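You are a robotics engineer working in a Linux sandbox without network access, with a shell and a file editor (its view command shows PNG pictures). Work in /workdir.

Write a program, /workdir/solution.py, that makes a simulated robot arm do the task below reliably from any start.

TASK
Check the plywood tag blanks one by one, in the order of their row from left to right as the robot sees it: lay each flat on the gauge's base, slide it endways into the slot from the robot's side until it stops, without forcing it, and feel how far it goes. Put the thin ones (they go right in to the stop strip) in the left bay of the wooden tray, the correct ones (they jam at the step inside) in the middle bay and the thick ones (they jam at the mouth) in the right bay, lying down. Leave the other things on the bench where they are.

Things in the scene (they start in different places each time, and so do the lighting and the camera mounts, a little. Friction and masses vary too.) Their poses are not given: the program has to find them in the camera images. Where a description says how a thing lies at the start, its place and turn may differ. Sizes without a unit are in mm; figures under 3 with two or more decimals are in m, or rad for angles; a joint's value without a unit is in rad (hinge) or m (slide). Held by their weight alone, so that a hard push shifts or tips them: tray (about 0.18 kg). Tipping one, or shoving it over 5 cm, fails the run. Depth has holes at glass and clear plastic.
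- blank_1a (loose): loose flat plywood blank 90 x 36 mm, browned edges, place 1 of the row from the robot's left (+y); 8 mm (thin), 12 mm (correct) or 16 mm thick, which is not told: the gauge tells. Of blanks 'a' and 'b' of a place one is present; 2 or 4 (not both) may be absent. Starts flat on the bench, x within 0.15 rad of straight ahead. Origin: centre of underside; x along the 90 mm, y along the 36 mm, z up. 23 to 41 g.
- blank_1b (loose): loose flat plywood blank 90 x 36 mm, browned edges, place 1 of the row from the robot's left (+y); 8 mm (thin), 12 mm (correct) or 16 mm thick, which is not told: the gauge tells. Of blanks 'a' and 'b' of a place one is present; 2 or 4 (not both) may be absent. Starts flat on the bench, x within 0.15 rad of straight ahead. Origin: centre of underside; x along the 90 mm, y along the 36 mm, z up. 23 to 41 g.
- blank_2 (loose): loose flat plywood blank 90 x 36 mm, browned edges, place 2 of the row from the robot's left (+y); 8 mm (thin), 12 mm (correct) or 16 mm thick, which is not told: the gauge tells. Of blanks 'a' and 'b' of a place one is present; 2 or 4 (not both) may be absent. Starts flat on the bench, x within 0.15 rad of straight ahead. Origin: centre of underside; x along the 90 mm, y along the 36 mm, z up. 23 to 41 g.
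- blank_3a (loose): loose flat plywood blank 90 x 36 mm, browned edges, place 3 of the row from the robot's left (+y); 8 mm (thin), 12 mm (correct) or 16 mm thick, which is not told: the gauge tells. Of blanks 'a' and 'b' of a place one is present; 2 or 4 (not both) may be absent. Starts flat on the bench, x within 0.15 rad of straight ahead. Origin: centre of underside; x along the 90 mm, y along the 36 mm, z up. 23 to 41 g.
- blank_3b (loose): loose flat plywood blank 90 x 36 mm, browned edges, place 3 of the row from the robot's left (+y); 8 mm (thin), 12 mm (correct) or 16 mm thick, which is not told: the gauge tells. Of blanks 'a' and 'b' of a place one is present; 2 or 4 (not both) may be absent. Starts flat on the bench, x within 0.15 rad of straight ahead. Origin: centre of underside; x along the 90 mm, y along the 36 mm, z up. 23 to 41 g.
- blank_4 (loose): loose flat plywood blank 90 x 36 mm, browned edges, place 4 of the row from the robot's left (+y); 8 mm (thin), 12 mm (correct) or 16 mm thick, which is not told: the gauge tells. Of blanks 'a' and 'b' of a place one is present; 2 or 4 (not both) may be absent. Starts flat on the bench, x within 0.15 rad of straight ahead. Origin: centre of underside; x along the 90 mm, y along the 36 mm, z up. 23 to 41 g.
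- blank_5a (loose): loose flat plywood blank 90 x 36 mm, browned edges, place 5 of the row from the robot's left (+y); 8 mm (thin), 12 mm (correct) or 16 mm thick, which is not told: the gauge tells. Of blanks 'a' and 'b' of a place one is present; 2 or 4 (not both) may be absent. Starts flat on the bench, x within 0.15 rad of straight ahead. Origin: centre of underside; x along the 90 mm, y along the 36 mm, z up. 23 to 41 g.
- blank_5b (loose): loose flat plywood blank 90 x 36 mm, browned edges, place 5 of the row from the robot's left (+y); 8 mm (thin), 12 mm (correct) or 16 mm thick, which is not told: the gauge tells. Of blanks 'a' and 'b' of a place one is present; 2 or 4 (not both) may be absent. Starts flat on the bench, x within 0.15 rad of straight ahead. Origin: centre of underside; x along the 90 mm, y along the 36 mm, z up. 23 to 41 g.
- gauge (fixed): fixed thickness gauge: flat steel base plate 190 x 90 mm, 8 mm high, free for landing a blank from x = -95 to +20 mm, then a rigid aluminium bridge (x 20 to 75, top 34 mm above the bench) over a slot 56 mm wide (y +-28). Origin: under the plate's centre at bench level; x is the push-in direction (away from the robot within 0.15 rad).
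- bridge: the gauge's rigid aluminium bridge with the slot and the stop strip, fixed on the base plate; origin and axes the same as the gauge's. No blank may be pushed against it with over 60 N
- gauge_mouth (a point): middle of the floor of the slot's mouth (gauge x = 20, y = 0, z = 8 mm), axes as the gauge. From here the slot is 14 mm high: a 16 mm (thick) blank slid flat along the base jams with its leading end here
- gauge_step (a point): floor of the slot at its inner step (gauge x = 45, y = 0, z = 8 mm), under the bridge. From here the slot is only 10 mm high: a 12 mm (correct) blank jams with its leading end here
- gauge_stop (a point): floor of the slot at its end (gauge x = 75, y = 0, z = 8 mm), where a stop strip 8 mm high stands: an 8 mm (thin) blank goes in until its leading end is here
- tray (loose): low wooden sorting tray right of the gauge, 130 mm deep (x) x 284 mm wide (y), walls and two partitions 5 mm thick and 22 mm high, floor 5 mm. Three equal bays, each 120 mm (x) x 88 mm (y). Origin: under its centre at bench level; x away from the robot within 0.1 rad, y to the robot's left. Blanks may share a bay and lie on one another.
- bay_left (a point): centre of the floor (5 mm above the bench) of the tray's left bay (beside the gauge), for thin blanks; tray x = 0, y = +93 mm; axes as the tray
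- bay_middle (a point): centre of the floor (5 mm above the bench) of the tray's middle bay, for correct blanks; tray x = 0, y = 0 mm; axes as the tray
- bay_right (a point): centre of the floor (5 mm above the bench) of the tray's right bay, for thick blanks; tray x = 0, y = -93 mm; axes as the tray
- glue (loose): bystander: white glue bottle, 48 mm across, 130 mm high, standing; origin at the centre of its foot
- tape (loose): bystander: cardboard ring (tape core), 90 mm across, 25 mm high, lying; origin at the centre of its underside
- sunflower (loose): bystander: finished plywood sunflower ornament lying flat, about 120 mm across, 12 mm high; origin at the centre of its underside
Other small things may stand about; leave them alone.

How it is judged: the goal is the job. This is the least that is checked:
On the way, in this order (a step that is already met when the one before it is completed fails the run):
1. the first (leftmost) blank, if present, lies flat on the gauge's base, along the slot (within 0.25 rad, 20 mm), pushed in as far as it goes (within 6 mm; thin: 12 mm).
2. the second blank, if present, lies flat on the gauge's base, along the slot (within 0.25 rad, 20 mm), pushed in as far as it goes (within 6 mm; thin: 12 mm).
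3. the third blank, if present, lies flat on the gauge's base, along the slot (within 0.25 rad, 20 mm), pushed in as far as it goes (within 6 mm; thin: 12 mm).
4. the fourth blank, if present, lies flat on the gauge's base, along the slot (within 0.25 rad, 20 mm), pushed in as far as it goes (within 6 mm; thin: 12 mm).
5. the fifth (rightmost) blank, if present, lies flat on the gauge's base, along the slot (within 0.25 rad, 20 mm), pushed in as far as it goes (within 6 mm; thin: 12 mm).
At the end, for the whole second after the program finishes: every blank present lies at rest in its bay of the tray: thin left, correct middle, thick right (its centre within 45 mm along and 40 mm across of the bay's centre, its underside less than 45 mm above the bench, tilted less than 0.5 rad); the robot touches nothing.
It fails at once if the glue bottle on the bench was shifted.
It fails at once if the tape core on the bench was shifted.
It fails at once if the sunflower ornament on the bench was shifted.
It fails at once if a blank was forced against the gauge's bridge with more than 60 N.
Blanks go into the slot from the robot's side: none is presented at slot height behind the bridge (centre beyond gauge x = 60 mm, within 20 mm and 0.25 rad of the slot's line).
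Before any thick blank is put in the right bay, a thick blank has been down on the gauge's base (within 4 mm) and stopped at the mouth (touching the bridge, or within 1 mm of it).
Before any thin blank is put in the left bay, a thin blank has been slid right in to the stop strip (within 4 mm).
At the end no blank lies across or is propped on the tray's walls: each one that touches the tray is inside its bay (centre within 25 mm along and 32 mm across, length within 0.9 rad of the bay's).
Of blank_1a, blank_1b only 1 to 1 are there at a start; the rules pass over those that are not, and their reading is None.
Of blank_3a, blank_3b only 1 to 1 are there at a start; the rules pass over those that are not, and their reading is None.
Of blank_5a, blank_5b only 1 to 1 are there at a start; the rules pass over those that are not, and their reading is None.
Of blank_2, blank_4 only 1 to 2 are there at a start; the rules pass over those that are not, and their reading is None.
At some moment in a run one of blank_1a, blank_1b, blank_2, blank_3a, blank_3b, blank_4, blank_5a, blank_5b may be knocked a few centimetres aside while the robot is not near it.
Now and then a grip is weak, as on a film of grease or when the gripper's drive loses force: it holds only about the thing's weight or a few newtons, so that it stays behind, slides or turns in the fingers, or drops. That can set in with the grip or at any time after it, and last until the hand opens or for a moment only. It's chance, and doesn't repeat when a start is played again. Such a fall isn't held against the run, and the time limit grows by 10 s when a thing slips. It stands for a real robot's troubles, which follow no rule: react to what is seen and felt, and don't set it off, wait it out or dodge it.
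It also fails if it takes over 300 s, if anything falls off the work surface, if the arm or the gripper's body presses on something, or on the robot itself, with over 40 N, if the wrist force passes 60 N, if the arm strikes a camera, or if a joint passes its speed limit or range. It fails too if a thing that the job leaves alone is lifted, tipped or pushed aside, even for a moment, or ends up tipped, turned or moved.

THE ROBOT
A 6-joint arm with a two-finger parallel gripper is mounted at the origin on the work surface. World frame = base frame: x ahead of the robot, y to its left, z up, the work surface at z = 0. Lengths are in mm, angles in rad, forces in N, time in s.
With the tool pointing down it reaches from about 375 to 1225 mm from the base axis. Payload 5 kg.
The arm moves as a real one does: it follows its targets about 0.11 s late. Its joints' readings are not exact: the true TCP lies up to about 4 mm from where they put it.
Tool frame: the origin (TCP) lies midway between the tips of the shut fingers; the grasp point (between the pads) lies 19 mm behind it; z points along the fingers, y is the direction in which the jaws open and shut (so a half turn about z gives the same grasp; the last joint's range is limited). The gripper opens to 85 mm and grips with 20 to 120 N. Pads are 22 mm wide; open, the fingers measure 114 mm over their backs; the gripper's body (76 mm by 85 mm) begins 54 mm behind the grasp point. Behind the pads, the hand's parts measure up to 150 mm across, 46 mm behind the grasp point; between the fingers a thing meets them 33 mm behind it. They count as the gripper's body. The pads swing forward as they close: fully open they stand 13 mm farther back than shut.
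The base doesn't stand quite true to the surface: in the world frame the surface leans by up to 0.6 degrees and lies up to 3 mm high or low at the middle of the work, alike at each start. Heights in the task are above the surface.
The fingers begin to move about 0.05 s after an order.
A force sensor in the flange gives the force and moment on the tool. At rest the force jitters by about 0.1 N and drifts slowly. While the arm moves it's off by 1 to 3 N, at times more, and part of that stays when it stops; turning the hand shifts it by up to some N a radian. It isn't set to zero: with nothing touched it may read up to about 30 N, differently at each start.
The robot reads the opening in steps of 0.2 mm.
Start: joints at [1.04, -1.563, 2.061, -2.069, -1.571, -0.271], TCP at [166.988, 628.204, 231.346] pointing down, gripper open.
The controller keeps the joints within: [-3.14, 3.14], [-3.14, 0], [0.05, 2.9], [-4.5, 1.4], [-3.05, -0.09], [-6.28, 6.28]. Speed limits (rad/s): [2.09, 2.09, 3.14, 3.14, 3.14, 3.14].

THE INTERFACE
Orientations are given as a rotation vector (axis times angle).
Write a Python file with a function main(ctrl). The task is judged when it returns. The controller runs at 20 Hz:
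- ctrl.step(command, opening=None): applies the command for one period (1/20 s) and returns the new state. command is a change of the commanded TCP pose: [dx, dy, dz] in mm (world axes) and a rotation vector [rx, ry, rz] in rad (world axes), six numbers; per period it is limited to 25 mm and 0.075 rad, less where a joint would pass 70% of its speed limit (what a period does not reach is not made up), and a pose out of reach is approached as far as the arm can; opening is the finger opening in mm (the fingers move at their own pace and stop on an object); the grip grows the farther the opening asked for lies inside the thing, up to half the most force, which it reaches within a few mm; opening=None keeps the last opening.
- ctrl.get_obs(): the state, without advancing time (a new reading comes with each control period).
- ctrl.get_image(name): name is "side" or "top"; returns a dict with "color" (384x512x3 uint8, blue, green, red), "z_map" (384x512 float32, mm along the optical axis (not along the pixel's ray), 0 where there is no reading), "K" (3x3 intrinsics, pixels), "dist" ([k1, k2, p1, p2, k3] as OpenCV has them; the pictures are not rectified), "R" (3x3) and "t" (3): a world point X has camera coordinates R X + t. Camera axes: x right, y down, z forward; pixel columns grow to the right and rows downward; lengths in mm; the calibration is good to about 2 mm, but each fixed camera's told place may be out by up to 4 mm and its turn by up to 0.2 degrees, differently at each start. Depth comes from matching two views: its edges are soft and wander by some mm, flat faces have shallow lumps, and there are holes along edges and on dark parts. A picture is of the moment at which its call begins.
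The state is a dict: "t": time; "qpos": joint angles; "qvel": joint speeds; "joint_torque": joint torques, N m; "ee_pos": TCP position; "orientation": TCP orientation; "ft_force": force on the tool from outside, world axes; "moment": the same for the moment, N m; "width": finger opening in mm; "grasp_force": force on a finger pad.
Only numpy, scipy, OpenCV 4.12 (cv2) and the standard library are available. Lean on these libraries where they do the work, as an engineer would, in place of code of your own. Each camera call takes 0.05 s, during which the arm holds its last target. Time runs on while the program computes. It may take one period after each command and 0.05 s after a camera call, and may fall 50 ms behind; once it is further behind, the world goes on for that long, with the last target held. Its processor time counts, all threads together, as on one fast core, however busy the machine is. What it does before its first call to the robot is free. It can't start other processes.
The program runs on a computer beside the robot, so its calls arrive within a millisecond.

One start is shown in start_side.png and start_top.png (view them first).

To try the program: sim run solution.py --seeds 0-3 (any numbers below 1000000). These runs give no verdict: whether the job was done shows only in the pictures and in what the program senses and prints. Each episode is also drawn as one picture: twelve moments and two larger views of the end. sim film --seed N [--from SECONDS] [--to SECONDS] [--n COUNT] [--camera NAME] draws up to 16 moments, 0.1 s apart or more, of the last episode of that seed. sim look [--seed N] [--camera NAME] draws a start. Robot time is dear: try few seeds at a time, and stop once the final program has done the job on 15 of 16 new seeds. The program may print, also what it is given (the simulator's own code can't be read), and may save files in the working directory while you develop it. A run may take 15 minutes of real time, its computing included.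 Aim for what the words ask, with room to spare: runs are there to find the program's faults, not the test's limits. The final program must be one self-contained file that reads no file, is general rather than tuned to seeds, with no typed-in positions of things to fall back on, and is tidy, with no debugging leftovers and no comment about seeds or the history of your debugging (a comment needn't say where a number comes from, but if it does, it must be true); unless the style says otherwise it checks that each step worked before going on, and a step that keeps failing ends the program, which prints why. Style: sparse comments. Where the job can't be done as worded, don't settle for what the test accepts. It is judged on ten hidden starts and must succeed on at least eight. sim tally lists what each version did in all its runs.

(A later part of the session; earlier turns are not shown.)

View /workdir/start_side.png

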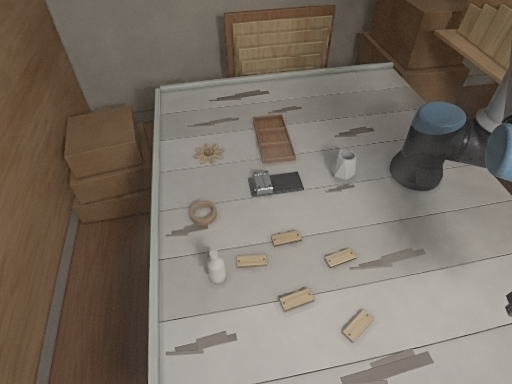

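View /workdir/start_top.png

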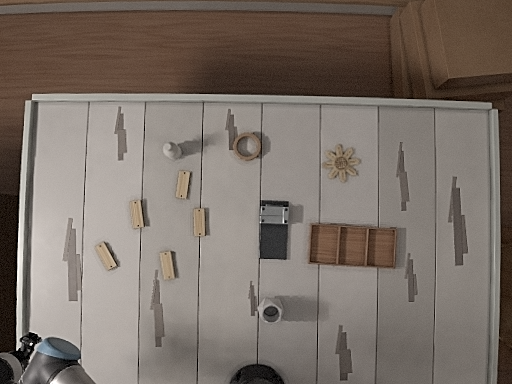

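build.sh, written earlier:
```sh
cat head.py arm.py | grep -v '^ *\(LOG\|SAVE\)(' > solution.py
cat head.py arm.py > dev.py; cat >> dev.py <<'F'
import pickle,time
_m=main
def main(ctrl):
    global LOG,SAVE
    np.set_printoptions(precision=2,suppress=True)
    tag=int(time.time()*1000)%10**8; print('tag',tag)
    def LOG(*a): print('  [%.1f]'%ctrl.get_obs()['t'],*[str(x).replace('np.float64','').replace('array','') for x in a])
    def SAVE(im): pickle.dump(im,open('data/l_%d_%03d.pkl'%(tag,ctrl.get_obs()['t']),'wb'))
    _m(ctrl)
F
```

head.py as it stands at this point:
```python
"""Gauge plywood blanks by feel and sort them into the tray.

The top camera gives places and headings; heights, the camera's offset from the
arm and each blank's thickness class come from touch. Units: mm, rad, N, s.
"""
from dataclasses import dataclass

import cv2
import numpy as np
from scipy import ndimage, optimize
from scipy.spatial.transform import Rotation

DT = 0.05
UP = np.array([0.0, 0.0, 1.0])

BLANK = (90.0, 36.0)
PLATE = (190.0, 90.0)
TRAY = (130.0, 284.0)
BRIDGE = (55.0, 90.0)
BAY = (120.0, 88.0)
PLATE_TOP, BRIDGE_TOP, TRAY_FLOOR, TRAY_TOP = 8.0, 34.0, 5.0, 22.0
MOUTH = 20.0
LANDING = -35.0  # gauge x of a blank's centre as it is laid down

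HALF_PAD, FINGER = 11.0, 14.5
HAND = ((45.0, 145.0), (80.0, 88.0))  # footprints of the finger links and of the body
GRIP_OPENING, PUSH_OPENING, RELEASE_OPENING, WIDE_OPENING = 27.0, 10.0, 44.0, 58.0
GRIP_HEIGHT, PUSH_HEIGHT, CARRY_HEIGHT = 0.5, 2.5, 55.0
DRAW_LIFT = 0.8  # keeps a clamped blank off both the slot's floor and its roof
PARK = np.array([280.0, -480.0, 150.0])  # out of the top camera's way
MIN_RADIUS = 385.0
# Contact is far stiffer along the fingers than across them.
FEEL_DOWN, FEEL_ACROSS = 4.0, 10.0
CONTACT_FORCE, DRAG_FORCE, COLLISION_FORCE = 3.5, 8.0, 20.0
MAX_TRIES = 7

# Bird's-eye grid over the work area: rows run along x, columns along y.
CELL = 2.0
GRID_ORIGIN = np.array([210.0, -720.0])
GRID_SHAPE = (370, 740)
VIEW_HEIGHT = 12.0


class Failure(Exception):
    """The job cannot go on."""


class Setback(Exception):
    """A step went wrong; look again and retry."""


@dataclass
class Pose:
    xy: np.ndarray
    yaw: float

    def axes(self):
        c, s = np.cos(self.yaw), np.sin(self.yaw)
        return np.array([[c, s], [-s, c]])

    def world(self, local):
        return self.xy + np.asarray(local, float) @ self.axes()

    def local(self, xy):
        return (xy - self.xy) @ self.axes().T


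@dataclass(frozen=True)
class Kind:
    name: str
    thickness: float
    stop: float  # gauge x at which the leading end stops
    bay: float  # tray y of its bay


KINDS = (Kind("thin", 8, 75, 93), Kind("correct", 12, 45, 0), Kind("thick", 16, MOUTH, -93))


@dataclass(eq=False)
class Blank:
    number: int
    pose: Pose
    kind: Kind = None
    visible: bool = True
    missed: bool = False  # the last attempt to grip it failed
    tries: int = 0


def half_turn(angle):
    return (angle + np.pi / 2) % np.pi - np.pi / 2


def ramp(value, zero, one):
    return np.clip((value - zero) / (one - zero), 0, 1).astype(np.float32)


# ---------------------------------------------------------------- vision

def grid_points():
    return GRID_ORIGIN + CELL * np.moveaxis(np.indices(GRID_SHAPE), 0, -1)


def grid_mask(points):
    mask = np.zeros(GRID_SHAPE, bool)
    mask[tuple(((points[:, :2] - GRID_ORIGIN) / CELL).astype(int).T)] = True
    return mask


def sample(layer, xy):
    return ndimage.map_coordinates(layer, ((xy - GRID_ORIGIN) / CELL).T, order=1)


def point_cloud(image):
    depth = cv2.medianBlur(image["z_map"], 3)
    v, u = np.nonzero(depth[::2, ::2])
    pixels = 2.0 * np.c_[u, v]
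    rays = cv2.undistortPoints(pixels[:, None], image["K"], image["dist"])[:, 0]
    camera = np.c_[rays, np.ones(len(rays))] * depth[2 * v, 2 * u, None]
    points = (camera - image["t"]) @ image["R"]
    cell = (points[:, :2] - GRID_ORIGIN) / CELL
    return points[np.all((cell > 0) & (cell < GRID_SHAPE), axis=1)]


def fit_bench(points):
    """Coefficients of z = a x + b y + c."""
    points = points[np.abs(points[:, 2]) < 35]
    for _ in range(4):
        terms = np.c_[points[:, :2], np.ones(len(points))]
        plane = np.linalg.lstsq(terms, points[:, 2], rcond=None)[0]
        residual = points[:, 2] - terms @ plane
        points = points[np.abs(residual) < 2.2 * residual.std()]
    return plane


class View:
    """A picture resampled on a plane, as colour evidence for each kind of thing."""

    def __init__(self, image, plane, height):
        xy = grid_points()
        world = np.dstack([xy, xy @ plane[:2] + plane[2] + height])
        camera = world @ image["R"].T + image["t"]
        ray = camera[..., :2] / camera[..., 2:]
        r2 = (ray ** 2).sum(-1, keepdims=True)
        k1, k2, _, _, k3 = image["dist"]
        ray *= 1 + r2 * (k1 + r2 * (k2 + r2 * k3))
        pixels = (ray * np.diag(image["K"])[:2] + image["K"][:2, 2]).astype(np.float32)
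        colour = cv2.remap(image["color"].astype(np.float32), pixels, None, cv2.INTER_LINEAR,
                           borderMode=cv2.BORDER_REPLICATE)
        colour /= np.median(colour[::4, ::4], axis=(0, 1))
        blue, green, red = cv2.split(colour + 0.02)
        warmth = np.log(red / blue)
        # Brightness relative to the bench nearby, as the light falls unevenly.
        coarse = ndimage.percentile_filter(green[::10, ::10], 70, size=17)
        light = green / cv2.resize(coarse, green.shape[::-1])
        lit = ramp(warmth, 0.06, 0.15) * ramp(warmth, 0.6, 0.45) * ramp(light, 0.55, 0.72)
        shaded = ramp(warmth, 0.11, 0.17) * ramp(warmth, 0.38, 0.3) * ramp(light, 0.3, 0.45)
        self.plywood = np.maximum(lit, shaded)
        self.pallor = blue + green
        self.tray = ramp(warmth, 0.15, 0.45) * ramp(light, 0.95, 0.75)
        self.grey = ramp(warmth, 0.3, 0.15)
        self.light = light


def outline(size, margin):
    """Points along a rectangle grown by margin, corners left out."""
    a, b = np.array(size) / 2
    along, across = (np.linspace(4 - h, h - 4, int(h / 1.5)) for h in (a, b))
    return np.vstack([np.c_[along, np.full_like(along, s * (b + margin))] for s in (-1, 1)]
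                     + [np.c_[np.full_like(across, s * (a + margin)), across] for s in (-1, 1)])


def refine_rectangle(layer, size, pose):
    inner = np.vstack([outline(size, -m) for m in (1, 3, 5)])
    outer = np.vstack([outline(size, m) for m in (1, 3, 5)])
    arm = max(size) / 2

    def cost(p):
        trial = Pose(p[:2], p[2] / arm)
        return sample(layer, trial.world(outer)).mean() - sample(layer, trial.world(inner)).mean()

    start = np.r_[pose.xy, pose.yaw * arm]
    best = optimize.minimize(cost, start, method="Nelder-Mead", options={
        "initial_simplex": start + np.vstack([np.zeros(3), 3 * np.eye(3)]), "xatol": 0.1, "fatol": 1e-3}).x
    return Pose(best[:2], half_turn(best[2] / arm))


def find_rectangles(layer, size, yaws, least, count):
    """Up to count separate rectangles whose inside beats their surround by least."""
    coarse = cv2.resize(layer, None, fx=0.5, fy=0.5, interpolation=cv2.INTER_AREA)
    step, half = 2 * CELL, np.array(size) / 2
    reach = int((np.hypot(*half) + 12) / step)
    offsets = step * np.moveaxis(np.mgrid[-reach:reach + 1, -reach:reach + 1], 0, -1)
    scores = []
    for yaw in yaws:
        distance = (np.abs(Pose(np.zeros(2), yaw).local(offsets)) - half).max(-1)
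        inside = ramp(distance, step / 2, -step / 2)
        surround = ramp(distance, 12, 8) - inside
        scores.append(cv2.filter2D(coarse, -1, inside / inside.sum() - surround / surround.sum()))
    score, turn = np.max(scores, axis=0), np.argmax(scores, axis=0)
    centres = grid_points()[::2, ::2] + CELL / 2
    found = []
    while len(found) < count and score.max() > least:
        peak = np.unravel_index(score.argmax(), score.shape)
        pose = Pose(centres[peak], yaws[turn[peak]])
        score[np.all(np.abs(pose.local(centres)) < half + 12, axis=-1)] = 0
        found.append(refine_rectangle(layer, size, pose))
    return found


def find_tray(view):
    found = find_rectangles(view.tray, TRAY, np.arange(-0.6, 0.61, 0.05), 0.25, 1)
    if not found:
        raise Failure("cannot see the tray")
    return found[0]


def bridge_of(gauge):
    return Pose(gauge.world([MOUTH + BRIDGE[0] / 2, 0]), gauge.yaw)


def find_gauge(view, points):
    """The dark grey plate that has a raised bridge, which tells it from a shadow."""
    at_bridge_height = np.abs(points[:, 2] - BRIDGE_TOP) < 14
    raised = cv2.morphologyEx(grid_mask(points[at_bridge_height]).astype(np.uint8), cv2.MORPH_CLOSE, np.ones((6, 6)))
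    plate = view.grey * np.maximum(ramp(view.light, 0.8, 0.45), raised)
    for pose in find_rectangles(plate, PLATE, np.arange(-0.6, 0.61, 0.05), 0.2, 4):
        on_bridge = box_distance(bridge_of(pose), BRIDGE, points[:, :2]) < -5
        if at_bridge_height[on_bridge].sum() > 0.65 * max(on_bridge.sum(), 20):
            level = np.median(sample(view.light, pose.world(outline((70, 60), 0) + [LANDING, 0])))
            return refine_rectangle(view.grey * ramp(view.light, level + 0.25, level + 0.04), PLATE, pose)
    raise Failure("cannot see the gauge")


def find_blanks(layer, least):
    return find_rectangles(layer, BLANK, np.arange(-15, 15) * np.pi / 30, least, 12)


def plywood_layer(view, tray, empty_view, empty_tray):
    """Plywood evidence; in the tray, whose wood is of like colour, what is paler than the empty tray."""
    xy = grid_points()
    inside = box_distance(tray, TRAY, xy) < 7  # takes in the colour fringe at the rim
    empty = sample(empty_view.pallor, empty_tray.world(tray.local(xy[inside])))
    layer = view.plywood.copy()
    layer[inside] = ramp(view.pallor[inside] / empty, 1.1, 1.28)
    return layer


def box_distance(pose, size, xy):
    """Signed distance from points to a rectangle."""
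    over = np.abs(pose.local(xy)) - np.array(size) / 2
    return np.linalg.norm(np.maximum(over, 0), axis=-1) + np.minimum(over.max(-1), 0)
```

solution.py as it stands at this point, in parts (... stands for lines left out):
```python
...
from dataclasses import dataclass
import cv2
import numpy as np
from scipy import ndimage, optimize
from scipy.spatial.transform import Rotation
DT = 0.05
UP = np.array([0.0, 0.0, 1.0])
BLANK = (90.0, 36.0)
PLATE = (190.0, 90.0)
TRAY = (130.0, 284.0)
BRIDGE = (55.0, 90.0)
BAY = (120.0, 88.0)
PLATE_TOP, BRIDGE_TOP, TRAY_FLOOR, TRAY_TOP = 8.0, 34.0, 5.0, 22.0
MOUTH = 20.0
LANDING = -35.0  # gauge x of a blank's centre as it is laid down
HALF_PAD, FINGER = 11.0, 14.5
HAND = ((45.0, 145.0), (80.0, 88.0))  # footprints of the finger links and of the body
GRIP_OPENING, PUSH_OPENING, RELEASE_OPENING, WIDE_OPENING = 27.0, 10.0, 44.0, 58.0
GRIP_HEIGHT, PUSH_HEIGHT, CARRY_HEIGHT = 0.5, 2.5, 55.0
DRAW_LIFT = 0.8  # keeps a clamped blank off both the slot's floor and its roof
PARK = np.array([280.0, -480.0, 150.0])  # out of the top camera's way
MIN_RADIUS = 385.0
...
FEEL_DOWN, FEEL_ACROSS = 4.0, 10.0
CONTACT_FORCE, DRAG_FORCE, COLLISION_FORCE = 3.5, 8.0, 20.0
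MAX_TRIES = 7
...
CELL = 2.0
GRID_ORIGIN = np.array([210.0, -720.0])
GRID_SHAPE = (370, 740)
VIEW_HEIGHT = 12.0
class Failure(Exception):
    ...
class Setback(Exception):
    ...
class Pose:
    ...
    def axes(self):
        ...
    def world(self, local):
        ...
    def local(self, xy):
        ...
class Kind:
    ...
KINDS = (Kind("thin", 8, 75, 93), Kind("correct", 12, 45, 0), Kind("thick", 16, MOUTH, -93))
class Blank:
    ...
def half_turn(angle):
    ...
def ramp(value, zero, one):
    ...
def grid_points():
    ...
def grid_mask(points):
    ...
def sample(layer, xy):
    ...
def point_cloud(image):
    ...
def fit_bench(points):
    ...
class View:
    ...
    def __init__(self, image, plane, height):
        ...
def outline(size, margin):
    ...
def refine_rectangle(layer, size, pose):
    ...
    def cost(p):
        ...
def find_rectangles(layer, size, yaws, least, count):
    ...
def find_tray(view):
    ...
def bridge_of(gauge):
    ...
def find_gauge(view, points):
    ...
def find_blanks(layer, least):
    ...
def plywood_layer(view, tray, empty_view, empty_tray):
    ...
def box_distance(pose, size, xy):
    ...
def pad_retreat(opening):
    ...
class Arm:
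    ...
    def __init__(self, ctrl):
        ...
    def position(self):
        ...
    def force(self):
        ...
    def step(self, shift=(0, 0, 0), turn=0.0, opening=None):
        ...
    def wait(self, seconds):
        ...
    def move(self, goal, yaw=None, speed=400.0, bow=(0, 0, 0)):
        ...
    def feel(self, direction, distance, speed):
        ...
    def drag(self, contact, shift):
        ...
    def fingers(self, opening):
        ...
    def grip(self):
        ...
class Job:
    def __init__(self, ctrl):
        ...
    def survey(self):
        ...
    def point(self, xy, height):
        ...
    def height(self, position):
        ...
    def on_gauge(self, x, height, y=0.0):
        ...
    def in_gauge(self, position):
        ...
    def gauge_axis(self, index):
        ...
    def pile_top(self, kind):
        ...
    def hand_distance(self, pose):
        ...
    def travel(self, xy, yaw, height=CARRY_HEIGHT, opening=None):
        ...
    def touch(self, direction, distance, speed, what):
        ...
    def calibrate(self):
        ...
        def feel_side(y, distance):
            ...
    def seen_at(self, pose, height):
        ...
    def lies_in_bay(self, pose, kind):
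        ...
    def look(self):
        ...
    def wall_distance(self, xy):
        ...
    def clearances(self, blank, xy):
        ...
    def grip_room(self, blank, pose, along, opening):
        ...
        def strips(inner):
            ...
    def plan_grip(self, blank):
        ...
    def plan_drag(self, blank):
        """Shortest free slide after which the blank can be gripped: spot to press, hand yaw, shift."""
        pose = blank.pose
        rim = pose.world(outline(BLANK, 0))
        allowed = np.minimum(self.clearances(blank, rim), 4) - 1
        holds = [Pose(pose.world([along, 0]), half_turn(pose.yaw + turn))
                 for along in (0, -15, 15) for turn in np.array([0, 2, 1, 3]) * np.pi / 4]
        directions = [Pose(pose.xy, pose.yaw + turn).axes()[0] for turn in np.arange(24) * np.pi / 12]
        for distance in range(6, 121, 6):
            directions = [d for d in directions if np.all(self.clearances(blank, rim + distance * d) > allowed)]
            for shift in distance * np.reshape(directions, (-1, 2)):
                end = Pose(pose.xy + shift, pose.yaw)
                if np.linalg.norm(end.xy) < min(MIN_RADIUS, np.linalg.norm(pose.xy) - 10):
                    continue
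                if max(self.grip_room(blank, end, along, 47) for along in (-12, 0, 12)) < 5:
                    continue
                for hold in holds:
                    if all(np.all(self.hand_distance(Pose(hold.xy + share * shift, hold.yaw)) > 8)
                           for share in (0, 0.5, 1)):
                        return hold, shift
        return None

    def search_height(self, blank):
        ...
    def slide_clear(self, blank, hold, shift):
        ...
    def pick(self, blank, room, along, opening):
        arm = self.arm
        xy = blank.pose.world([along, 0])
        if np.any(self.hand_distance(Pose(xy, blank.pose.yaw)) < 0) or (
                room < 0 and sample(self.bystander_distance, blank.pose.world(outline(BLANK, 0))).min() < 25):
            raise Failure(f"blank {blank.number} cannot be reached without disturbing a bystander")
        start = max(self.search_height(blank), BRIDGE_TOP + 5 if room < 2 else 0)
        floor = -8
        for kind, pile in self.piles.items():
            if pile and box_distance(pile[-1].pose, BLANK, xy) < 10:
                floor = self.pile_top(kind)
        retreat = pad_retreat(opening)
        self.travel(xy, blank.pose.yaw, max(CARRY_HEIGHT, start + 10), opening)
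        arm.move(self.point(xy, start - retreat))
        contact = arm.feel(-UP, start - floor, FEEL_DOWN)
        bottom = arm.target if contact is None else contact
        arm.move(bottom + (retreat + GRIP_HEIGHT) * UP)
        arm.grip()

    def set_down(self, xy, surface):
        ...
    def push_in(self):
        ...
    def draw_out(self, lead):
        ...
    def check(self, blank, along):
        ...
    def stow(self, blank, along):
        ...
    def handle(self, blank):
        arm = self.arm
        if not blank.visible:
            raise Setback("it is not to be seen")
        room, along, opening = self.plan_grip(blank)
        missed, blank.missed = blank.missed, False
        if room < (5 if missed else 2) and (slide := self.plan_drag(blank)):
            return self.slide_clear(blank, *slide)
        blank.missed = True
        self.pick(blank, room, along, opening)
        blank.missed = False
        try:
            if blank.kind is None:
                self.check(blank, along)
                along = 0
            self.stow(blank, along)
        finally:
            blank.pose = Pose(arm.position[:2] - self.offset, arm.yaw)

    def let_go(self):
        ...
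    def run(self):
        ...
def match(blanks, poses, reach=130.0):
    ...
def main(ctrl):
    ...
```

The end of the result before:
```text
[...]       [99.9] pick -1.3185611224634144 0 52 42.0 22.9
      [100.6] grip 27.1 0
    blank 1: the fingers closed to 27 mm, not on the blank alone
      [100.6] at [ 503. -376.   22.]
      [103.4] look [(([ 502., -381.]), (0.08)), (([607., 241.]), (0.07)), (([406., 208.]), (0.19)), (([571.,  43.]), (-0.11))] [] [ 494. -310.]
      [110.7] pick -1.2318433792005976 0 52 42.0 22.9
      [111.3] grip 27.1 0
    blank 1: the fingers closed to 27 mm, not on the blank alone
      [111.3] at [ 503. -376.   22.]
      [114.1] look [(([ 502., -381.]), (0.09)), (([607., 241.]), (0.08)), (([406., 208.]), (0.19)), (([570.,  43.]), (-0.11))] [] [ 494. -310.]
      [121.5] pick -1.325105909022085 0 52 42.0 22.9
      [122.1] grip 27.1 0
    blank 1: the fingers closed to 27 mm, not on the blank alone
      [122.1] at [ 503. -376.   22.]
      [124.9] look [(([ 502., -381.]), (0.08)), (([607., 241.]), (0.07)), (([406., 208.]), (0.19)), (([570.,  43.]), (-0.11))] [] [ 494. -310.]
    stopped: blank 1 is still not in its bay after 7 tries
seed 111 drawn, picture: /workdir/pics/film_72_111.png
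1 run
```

```bash
cd /workdir; sed -i 's/along, 47) for along in (-12, 0, 12)) < 5:/along, 45) for along in (-12, 0, 12)) < 4.4:/' arm.py; sh build.sh; sim run drop2.py --seeds 111 | grep -v drag
```

```text
seed 111: ran (179.33 s, 3.18 s of it while the program computed)
  peaks (forces smoothed over 0.04 s; joint_speed as a share of its limit): {'wrist_N': 23.06, 'joint_speed': 0.48}
  printed:
    tag 24744147
      [21.1] calib [1.95 4.92] -1.1563115456129216 113.68616046517779 [514.07 -61.94] [ 494.22 -309.96] 123.17235136362584
      [24.2] look [(([607., 241.]), (0.07)), (([570.,  43.]), (-0.12)), (([483., 244.]), (-0.22)), (([405., 207.]), (0.17))] [] [ 494. -310.]
      [33.7] pick 11.0 0 58.0 20 -0.3
      [42.6] set False 0.9
    blank 1 went 25.2 mm into the slot: correct
      [57.4] MISPLACE
      [60.2] look [(([ 502., -381.]), (0.09)), (([607., 241.]), (0.08)), (([406., 208.]), (0.18)), (([570.,  43.]), (-0.11))] [] [ 494. -310.]
    blank 1 is hemmed in; sliding it 24 mm clear
      [74.1] look [(([ 492., -402.]), (0.08)), (([607., 241.]), (0.07)), (([406., 208.]), (0.18)), (([570.,  43.]), (-0.12))] [] [ 494. -310.]
      [85.5] pick 4.0 0 44.0 42.0 6.0
      [93.9] set False 1.5
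      [96.5] look [(([607., 241.]), (0.07)), (([406., 208.]), (0.18)), (([570.,  43.]), (-0.12))] [('correct', ([0., 5.]))] [ 494. -310.]
    blank 1 lies in the correct bay
      [106.2] pick 11.0 0 58.0 20 -0.5
      [115.3] set False 0.8
    blank 2 went 0.1 mm into the slot: thick
      [127.3] MISPLACE
      [130.1] look [(([406., 208.]), (0.18)), (([570.,  43.]), (-0.11)), (([ 491., -271.]), (0.09))] [('correct', ([-0., -4.]))] [ 494. -310.]
    blank 2 is hemmed in; sliding it 6 mm clear
      [136.9] look [(([406., 208.]), (0.18)), (([571.,  43.]), (-0.11)), (([ 492., -270.]), (0.1))] [('correct', ([0., 2.]))] [ 494. -310.]
    blank 2 is hemmed in; sliding it 6 mm clear
      [144.4] look [(([406., 208.]), (0.19)), (([571.,  43.]), (-0.11)), (([ 497., -272.]), (0.09))] [('correct', ([ 1., -3.]))] [ 494. -310.]
    blank 2 is hemmed in; sliding it 6 mm clear
      [152.2] look [(([406., 208.]), (0.18)), (([571.,  43.]), (-0.11)), (([ 499., -273.]), (0.11))] [('correct', ([ 1., -5.]))] [ 494. -310.]
    blank 2 is hemmed in; sliding it 12 mm clear
      [160.7] look [(([406., 208.]), (0.18)), (([571.,  43.]), (-0.11)), (([ 509., -267.]), (0.07))] [('correct', ([ 1., -5.]))] [ 500. -303.]
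    blank 2 is hemmed in; sliding it 12 mm clear
      [169.2] look [(([406., 208.]), (0.19)), (([570.,  43.]), (-0.11)), (([ 518., -260.]), (0.03))] [('correct', ([ 1., -6.]))] [ 507. -294.]
    blank 2 is hemmed in; sliding it 12 mm clear
      [178.0] look [(([406., 208.]), (0.18)), (([570.,  43.]), (-0.12)), (([ 522., -250.]), (0.04))] [('correct', ([ 2., -7.]))] [ 512. -284.]
    stopped: blank 2 is still not in its bay after 7 tries
seed 111 drawn, picture: /workdir/pics/film_73_111.png
1 run
```

```bash
cd /workdir; python3 - <<'E'
s=open('arm.py').read()
def R(a,b):
    global s
    assert s.count(a)==1,a
    s=s.replace(a,b)
i=s.index("        missed, blank.missed"); j=s.index("        try:\n            if blank.kind is None")
s=s[:i]+'''        if room < blank.room_wanted and (slide := self.plan_drag(blank)):
            blank.room_wanted = -np.inf
            self.slide_clear(blank, *slide)
            return
        blank.room_wanted = ROOM_AFTER_MISS
        self.pick(blank, room, along, opening)
        blank.room_wanted = ROOM
'''+s[j:]
R("if room < 2 else 0","if room < ROOM else 0")
open('arm.py','w').write(s)
s=open('head.py').read()
R("    missed: bool = False  # the last attempt to grip it failed\n","    room_wanted: float = ROOM  # with less room for the fingers it is slid clear, but not twice running\n")
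R("MAX_TRIES","ROOM, ROOM_AFTER_MISS = 2.0, 5.0\nMAX_TRIES")
open('head.py','w').write(s)
E
sed -i 's/plan={1:(0,-93+22),2/plan={2/' build.sh; sh build.sh; sim run drop2.py --seeds 111 | grep -v drag
```

```text
seed 111: ran (168.73 s, 2.53 s of it while the program computed)
  peaks (forces smoothed over 0.04 s; joint_speed as a share of its limit): {'wrist_N': 23.03, 'joint_speed': 0.48}
  printed:
    tag 24865592
      [21.2] calib [1.95 4.92] -1.1563106049529779 113.68621172613663 [514.07 -61.94] [ 494.22 -309.96] 123.17235136362584
      [24.3] look [(([607., 241.]), (0.07)), (([570.,  43.]), (-0.11)), (([483., 244.]), (-0.22)), (([405., 207.]), (0.18))] [] [ 494. -310.]
      [33.8] pick 11.0 0 58.0 20 -0.3
    blank 1: the blank slipped out of the fingers
      [34.8] at [485. 249.  24.]
      [39.4] look [(([607., 241.]), (0.08)), (([571.,  43.]), (-0.11)), (([483., 245.]), (-0.24)), (([406., 207.]), (0.17))] [] [ 494. -310.]
      [48.9] pick 10.801657813344974 0 58.0 20 -0.3
      [57.7] set False 0.9
    blank 1 went 25.2 mm into the slot: correct
      [76.7] set False 1.4
      [79.4] look [(([607., 241.]), (0.08)), (([406., 208.]), (0.18)), (([570.,  43.]), (-0.11))] [('correct', ([0., 5.]))] [ 494. -310.]
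    blank 1 lies in the correct bay
      [89.1] pick 11.0 0 58.0 20 -0.5
    blank 2: the blank slipped out of the fingers
      [90.1] at [608. 246.  25.]
      [94.8] look [(([606., 243.]), (0.05)), (([406., 208.]), (0.19)), (([571.,  43.]), (-0.11))] [('correct', ([0., 5.]))] [ 494. -310.]
      [104.5] pick 11.0 0 58.0 20 -0.5
      [113.5] set False 0.8
    blank 2 went 0.1 mm into the slot: thick
      [125.5] MISPLACE
      [128.4] look [(([406., 208.]), (0.18)), (([571.,  45.]), (-0.05)), (([ 492., -268.]), (0.07))] [] [ 494. -310.]
      [137.0] pick 2.432474139615586 0 58.0 42.0 17.6
      [137.7] grip 27.1 0
    blank 2: the fingers closed to 27 mm, not on the blank alone
      [137.7] at [ 493. -263.   17.]
      [140.7] look [(([406., 208.]), (0.17)), (([571.,  43.]), (-0.11)), (([ 492., -269.]), (0.0))] [] [ 494. -310.]
    blank 2 is hemmed in; sliding it 6 mm clear
      [147.5] look [(([406., 208.]), (0.18)), (([571.,  43.]), (-0.11)), (([ 498., -267.]), (0.01))] [('correct', ([0., 3.]))] [ 494. -310.]
      [156.2] pick 2.263489915355244 0 58.0 42.0 17.5
      [156.9] grip 27.1 0
    blank 2: the fingers closed to 27 mm, not on the blank alone
      [156.9] at [ 500. -262.   17.]
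      [159.9] look [(([406., 208.]), (0.18)), (([571.,  43.]), (-0.11))] [('correct', ([1., 3.]))] [ 494. -309.]
    blank 2: it is not to be seen
      [159.9] at [ 282. -475.  145.]
      [160.6] look [(([406., 208.]), (0.18)), (([570.,  43.]), (-0.11)), (([ 498., -265.]), (0.05))] [('correct', ([1., 3.]))] [ 494. -309.]
    blank 2 is hemmed in; sliding it 6 mm clear
      [167.4] look [(([406., 208.]), (0.18)), (([571.,  43.]), (-0.11)), (([ 504., -264.]), (0.03))] [('correct', ([0., 2.]))] [ 496. -308.]
    stopped: blank 2 is still not in its bay after 7 tries
seed 111 drawn, picture: /workdir/pics/film_74_111.png
1 run
```

```bash
cd /workdir; grep -n "LOG\|SAVE" solution.py; python3 -m pyflakes solution.py 2>/dev/null; awk 'length>118' solution.py; grep -n "#" solution.py; sim run solution.py --seeds 300-307 | grep -v "lies in the\|drawn"
```

```text
23:LANDING = -35.0  # gauge x of a blank's centre as it is laid down
26:HAND = ((45.0, 145.0), (80.0, 88.0))  # footprints of the finger links and of the body
29:DRAW_LIFT = 0.8  # keeps a clamped blank off both the slot's floor and its roof
30:PARK = np.array([280.0, -480.0, 150.0])  # out of the top camera's way
32:# Contact is far stiffer along the fingers than across them.
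38:# Bird's-eye grid over the work area: rows run along x, columns along y.
73:    stop: float  # gauge x at which the leading end stops
74:    bay: float  # tray y of its bay
86:    room_wanted: float = ROOM  # with less room for the fingers it is slid clear, but not twice running
98:# ---------------------------------------------------------------- vision
153:        # Brightness relative to the bench nearby, as the light falls unevenly.
242:    inside = box_distance(tray, TRAY, xy) < 7  # takes in the colour fringe at the rim
255:# ---------------------------------------------------------------- arm
300:        # A fresh grip presses the blank down; that load easing off is no collision.
326:                # Sensor drift, unlike contact, does not ease off with the arm.
364:# ---------------------------------------------------------------- job
370:        self.offset = np.zeros(2)  # arm coordinates less camera coordinates
371:        self.lift = 0.0  # bench height as felt less bench height as seen
373:        self.empty = None  # the tray's first view and pose with the arm parked
395:        # Depth is too coarse for the low bystanders, so they are found by colour.
431:        # Bow outward where the straight line would pass too near the base.
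541:        # A wall along the blank's edge would be clamped with it.
656:        # Part way into the slot it is hidden from the camera, so retries go by feel.
683:        # Follow a pile that has been knocked off centre.
seed 300: ran (228.19 s, 1.84 s of it while the program computed)
  peaks (forces smoothed over 0.04 s; joint_speed as a share of its limit): {'wrist_N': 22.65, 'joint_speed': 0.49}
  printed:
    blank 1 went 24.9 mm into the slot: correct
    blank 2 went -0.2 mm into the slot: thick
    blank 3 went 54.9 mm into the slot: thin
    blank 4 went 55.1 mm into the slot: thin
    blank 5 went 24.8 mm into the slot: correct
    all blanks are sorted
seed 301: ran (189.81 s, 1.61 s of it while the program computed)
  peaks (forces smoothed over 0.04 s; joint_speed as a share of its limit): {'wrist_N': 21.98, 'joint_speed': 0.52}
  printed:
    blank 1 went 24.9 mm into the slot: correct
    blank 2 went 24.9 mm into the slot: correct
    blank 3 went 55.2 mm into the slot: thin
    blank 4 went 24.9 mm into the slot: correct
    all blanks are sorted
seed 302: ran (193.43 s, 1.58 s of it while the program computed)
  peaks (forces smoothed over 0.04 s; joint_speed as a share of its limit): {'wrist_N': 18.42, 'joint_speed': 0.51}
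  printed:
    blank 1 went 24.9 mm into the slot: correct
    blank 2 went 54.9 mm into the slot: thin
    blank 3 went 55.1 mm into the slot: thin
    blank 4 went 24.9 mm into the slot: correct
    all blanks are sorted
seed 303: ran (202.57 s, 1.92 s of it while the program computed)
  peaks (forces smoothed over 0.04 s; joint_speed as a share of its limit): {'wrist_N': 19.65, 'joint_speed': 0.52}
  printed:
    blank 1: the blank slipped out of the fingers
    blank 1 went 25.2 mm into the slot: correct
    blank 2 went 0.2 mm into the slot: thick
    blank 3 went 25.2 mm into the slot: correct
    blank 4 went 25.2 mm into the slot: correct
    all blanks are sorted
seed 304: ran (225.43 s, 1.83 s of it while the program computed)
  peaks (forces smoothed over 0.04 s; joint_speed as a share of its limit): {'wrist_N': 24.41, 'joint_speed': 0.51}
  printed:
    blank 1 went 24.9 mm into the slot: correct
    blank 2 went -0.1 mm into the slot: thick
    blank 3 went 25.1 mm into the slot: correct
    blank 4 went 55.2 mm into the slot: thin
    blank 5 went 25.1 mm into the slot: correct
    all blanks are sorted
seed 305: ran (195.6 s, 1.6 s of it while the program computed)
  peaks (forces smoothed over 0.04 s; joint_speed as a share of its limit): {'wrist_N': 18.93, 'joint_speed': 0.47}
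  printed:
    blank 1 went 24.9 mm into the slot: correct
    blank 2 went 55.2 mm into the slot: thin
    blank 3 went 55.2 mm into the slot: thin
    blank 4 went 25.1 mm into the slot: correct
    all blanks are sorted
seed 306: ran (231.97 s, 1.82 s of it while the program computed)
  peaks (forces smoothed over 0.04 s; joint_speed as a share of its limit): {'wrist_N': 20.69, 'joint_speed': 0.51}
  printed:
    blank 1 went 24.9 mm into the slot: correct
    blank 2 went -0.2 mm into the slot: thick
    blank 3 went 54.9 mm into the slot: thin
    blank 4 went 55.1 mm into the slot: thin
    blank 5 went 24.9 mm into the slot: correct
    all blanks are sorted
seed 307: ran (190.2 s, 1.85 s of it while the program computed)
  peaks (forces smoothed over 0.04 s; joint_speed as a share of its limit): {'wrist_N': 21.52, 'joint_speed': 0.49}
  printed:
    blank 1 went 24.8 mm into the slot: correct
    blank 2 went -0.3 mm into the slot: thick
    blank 2: the blank slipped out of the fingers
    blank 3 went 24.8 mm into the slot: correct
    blank 4 went -0.3 mm into the slot: thick
    all blanks are sorted
8 run
```

```bash
cd /workdir; sim run solution.py --seeds 308-315 | grep -v "lies in the\|drawn"; python3 - <<'E'
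import cv2,glob,numpy as np
T=[]
for s in range(300,316):
    f=sorted(glob.glob('pics/film_*_%d.png'%s))[-1]; im=cv2.imread(f)
    end=im[675+140:675+370,70:560]; st=cv2.resize(im[0:225,0:300][45:215,80:260],(244,230)); en=cv2.resize(im[675:,600:][90:260,270:450],(244,230))
    t=np.vstack([end,np.hstack([st,en,np.zeros((230,2,3),'u1')])]); cv2.putText(t,str(s),(5,20),0,.7,(0,0,255),2); T.append(t)
cv2.imwrite('a.png',np.vstack([np.hstack(T[i:i+4]) for i in range(0,16,4)]))
E
sim tally | tail -3
```

View /workdir/a.png

```text
seed 308: ran (203.43 s, 1.78 s of it while the program computed)
  peaks (forces smoothed over 0.04 s; joint_speed as a share of its limit): {'wrist_N': 26.24, 'joint_speed': 0.48}
  printed:
    blank 1 went 25.2 mm into the slot: correct
    blank 2 went 55.2 mm into the slot: thin
    blank 3: the blank slipped out of the fingers
    blank 3 went 55.2 mm into the slot: thin
    blank 4 went 0.1 mm into the slot: thick
    all blanks are sorted
seed 309: ran (246.17 s, 2.12 s of it while the program computed)
  peaks (forces smoothed over 0.04 s; joint_speed as a share of its limit): {'wrist_N': 22.88, 'joint_speed': 0.51}
  printed:
    blank 1 went 55.2 mm into the slot: thin
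    blank 2 went -0.1 mm into the slot: thick
    blank 3 went 55.2 mm into the slot: thin
    blank 4 went 55.2 mm into the slot: thin
    blank 5: the blank slipped out of the fingers
    blank 5 went -0.1 mm into the slot: thick
    all blanks are sorted
seed 310: ran (244.73 s, 2.03 s of it while the program computed)
  peaks (forces smoothed over 0.04 s; joint_speed as a share of its limit): {'wrist_N': 19.38, 'joint_speed': 0.52}
  printed:
    blank 1 went 54.9 mm into the slot: thin
    blank 2 went -0.1 mm into the slot: thick
    blank 3 went 24.9 mm into the slot: correct
    blank 4 went 55.1 mm into the slot: thin
    blank 5 went -0.1 mm into the slot: thick
    blank 5: the blank slipped out of the fingers
    all blanks are sorted
seed 311: ran (223.52 s, 1.82 s of it while the program computed)
  peaks (forces smoothed over 0.04 s; joint_speed as a share of its limit): {'wrist_N': 20.47, 'joint_speed': 0.49}
  printed:
    blank 1 went 24.9 mm into the slot: correct
    blank 2 went -0.3 mm into the slot: thick
    blank 3 went 24.8 mm into the slot: correct
    blank 4 went 54.9 mm into the slot: thin
    blank 5 went 24.8 mm into the slot: correct
    all blanks are sorted
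seed 312: ran (232.42 s, 1.77 s of it while the program computed)
  peaks (forces smoothed over 0.04 s; joint_speed as a share of its limit): {'wrist_N': 22.0, 'joint_speed': 0.51}
  printed:
    blank 1 went 55.2 mm into the slot: thin
    blank 2 went -0.1 mm into the slot: thick
    blank 3 went 55.1 mm into the slot: thin
    blank 4 went 55.1 mm into the slot: thin
    blank 5 went 24.9 mm into the slot: correct
    all blanks are sorted
seed 313: ran (226.92 s, 1.77 s of it while the program computed)
  peaks (forces smoothed over 0.04 s; joint_speed as a share of its limit): {'wrist_N': 19.73, 'joint_speed': 0.51}
  printed:
    blank 1 went 24.9 mm into the slot: correct
    blank 2 went -0.2 mm into the slot: thick
    blank 3 went 24.9 mm into the slot: correct
    blank 4 went 55.1 mm into the slot: thin
    blank 5 went -0.2 mm into the slot: thick
    all blanks are sorted
seed 314: ran (196.16 s, 1.56 s of it while the program computed)
  peaks (forces smoothed over 0.04 s; joint_speed as a share of its limit): {'wrist_N': 21.61, 'joint_speed': 0.5}
  printed:
    blank 1 went 24.9 mm into the slot: correct
    blank 2 went 55.1 mm into the slot: thin
    blank 3 went 54.9 mm into the slot: thin
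    blank 4 went 24.9 mm into the slot: correct
    all blanks are sorted
seed 315: ran (196.12 s, 1.52 s of it while the program computed)
  peaks (forces smoothed over 0.04 s; joint_speed as a share of its limit): {'wrist_N': 21.45, 'joint_speed': 0.5}
  printed:
    blank 1 went 54.9 mm into the slot: thin
    blank 2 went 54.8 mm into the slot: thin
    blank 3 went 54.8 mm into the slot: thin
    blank 4 went 24.8 mm into the slot: correct
    all blanks are sorted
8 run
version 16, drop2.py: 1 runs, on seeds 111; peak wrist force 23 N, highest fall 9 mm, largest shift of a thing to be left alone 0 mm
version 17, drop2.py: 1 runs, on seeds 111; peak wrist force 23 N, highest fall 9 mm, largest shift of a thing to be left alone 0 mm
version 18, solution.py as it stands: 16 runs, on seeds 300-315; peak wrist force 26 N, highest fall 2 mm, largest shift of a thing to be left alone 0 mm
```

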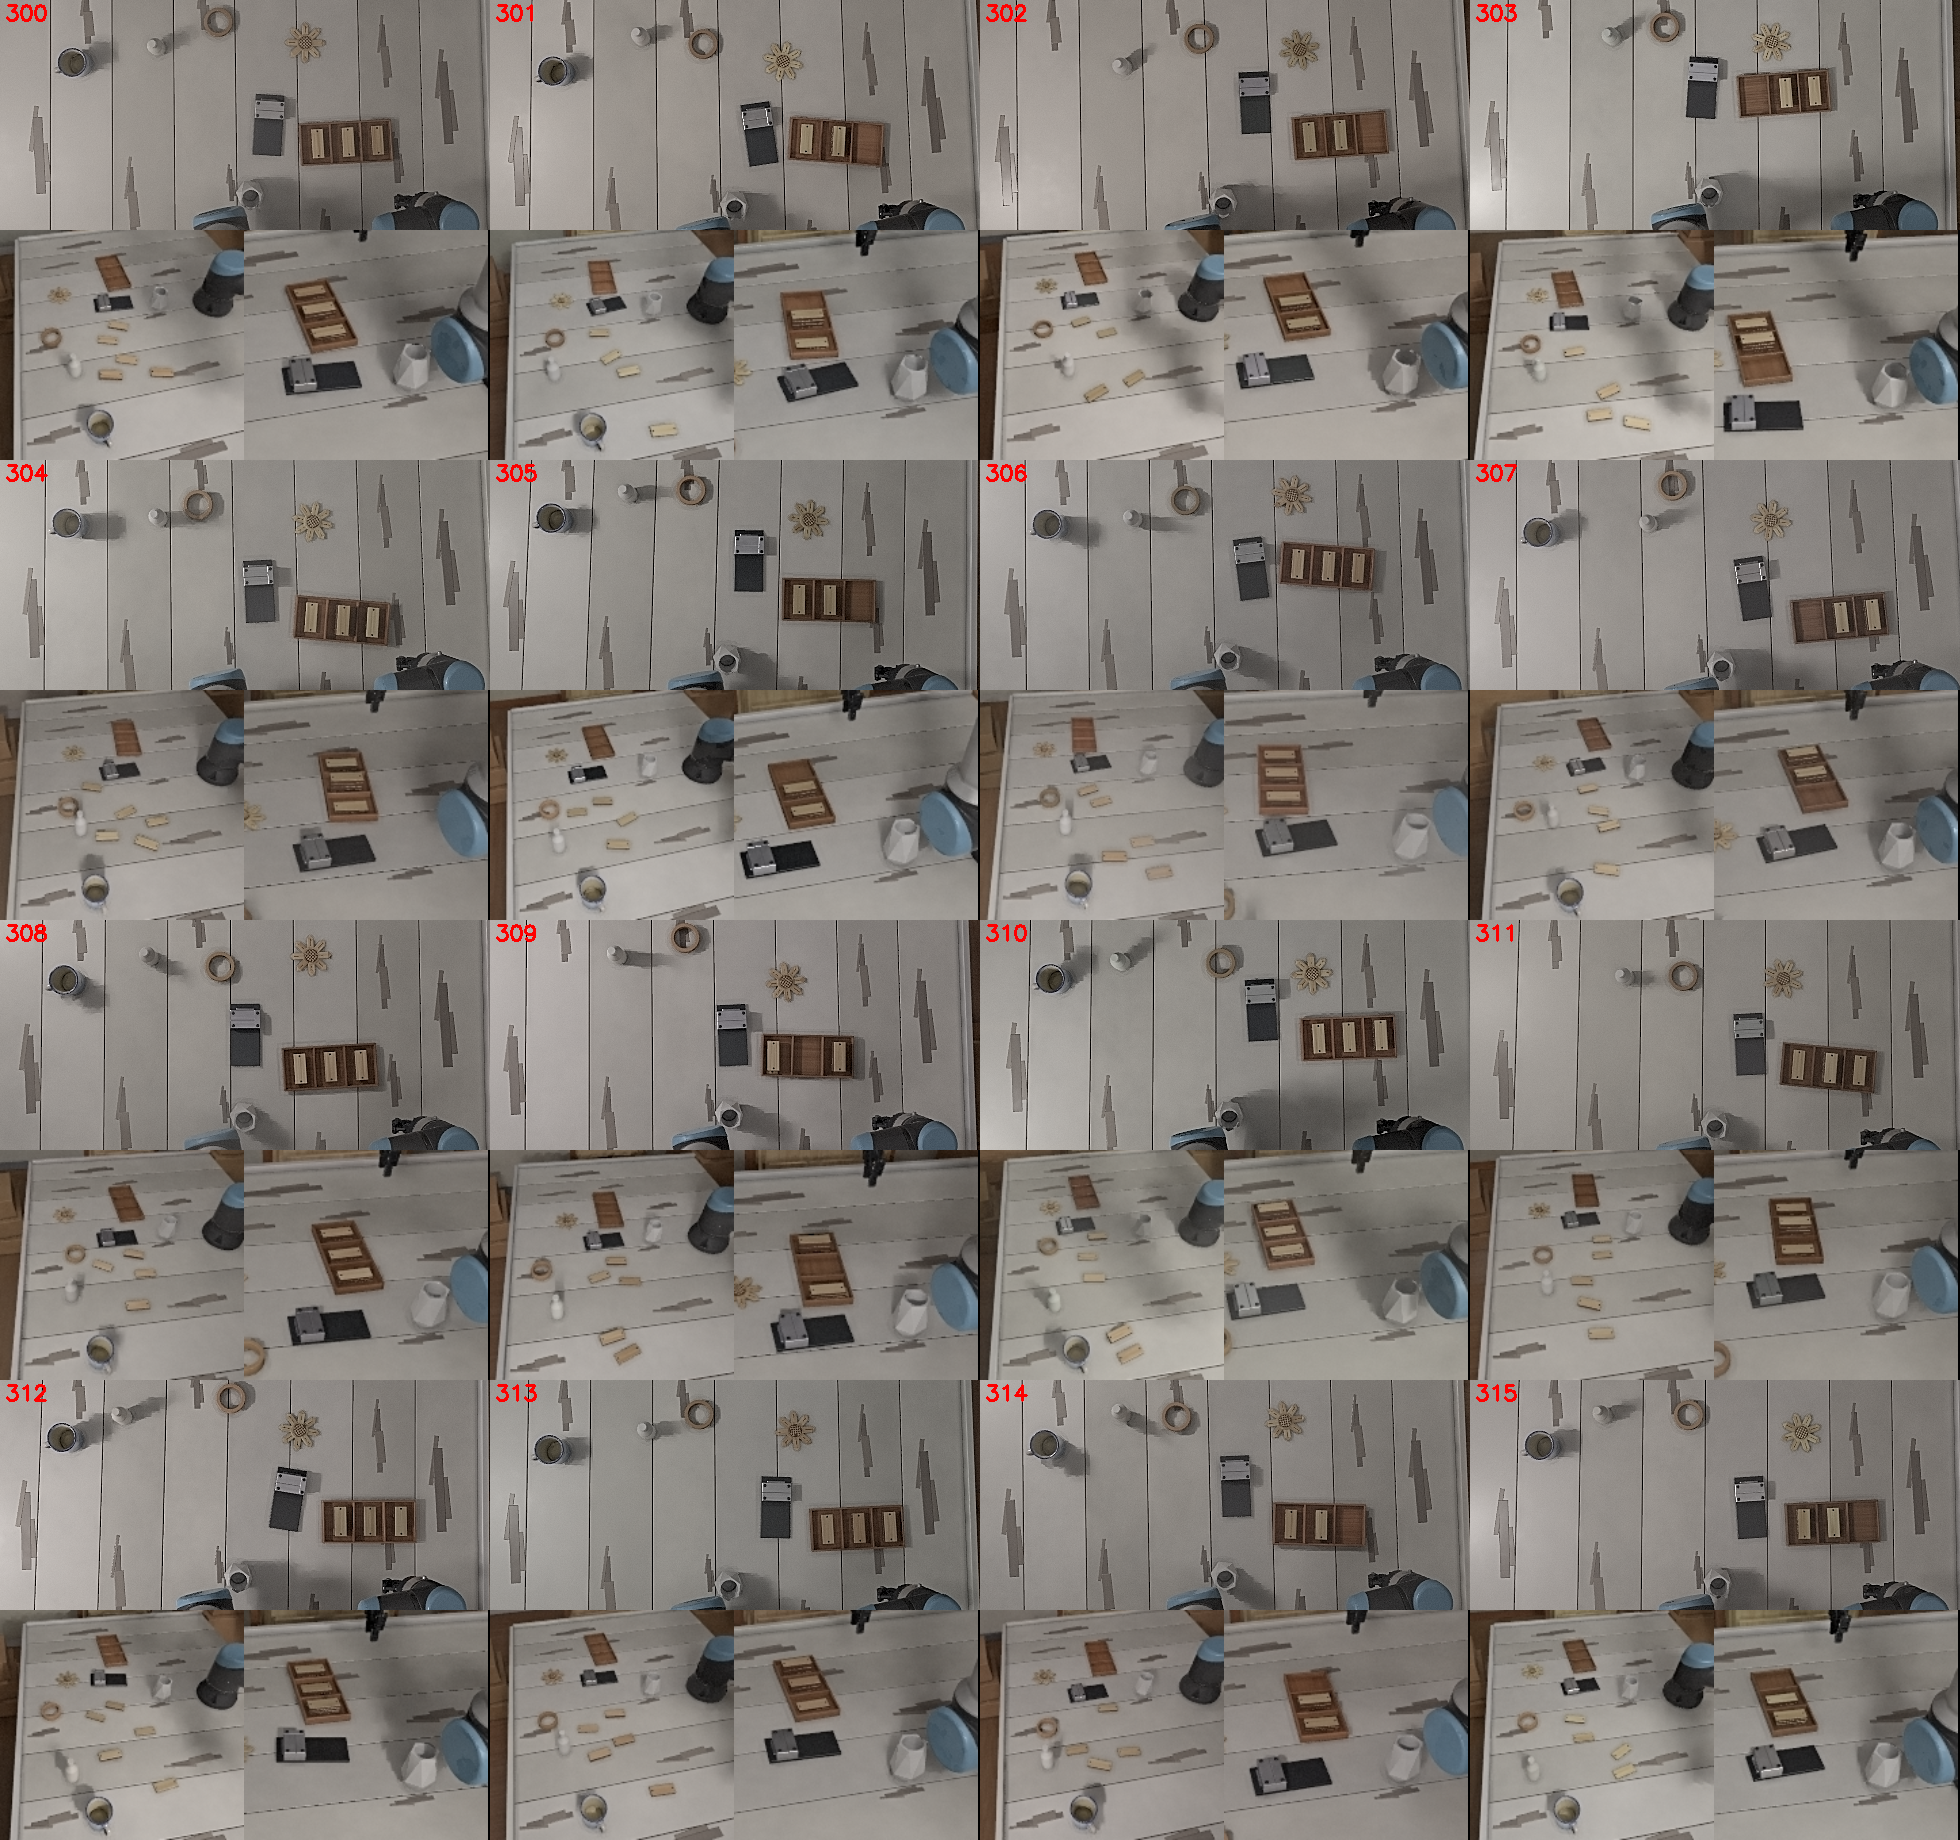

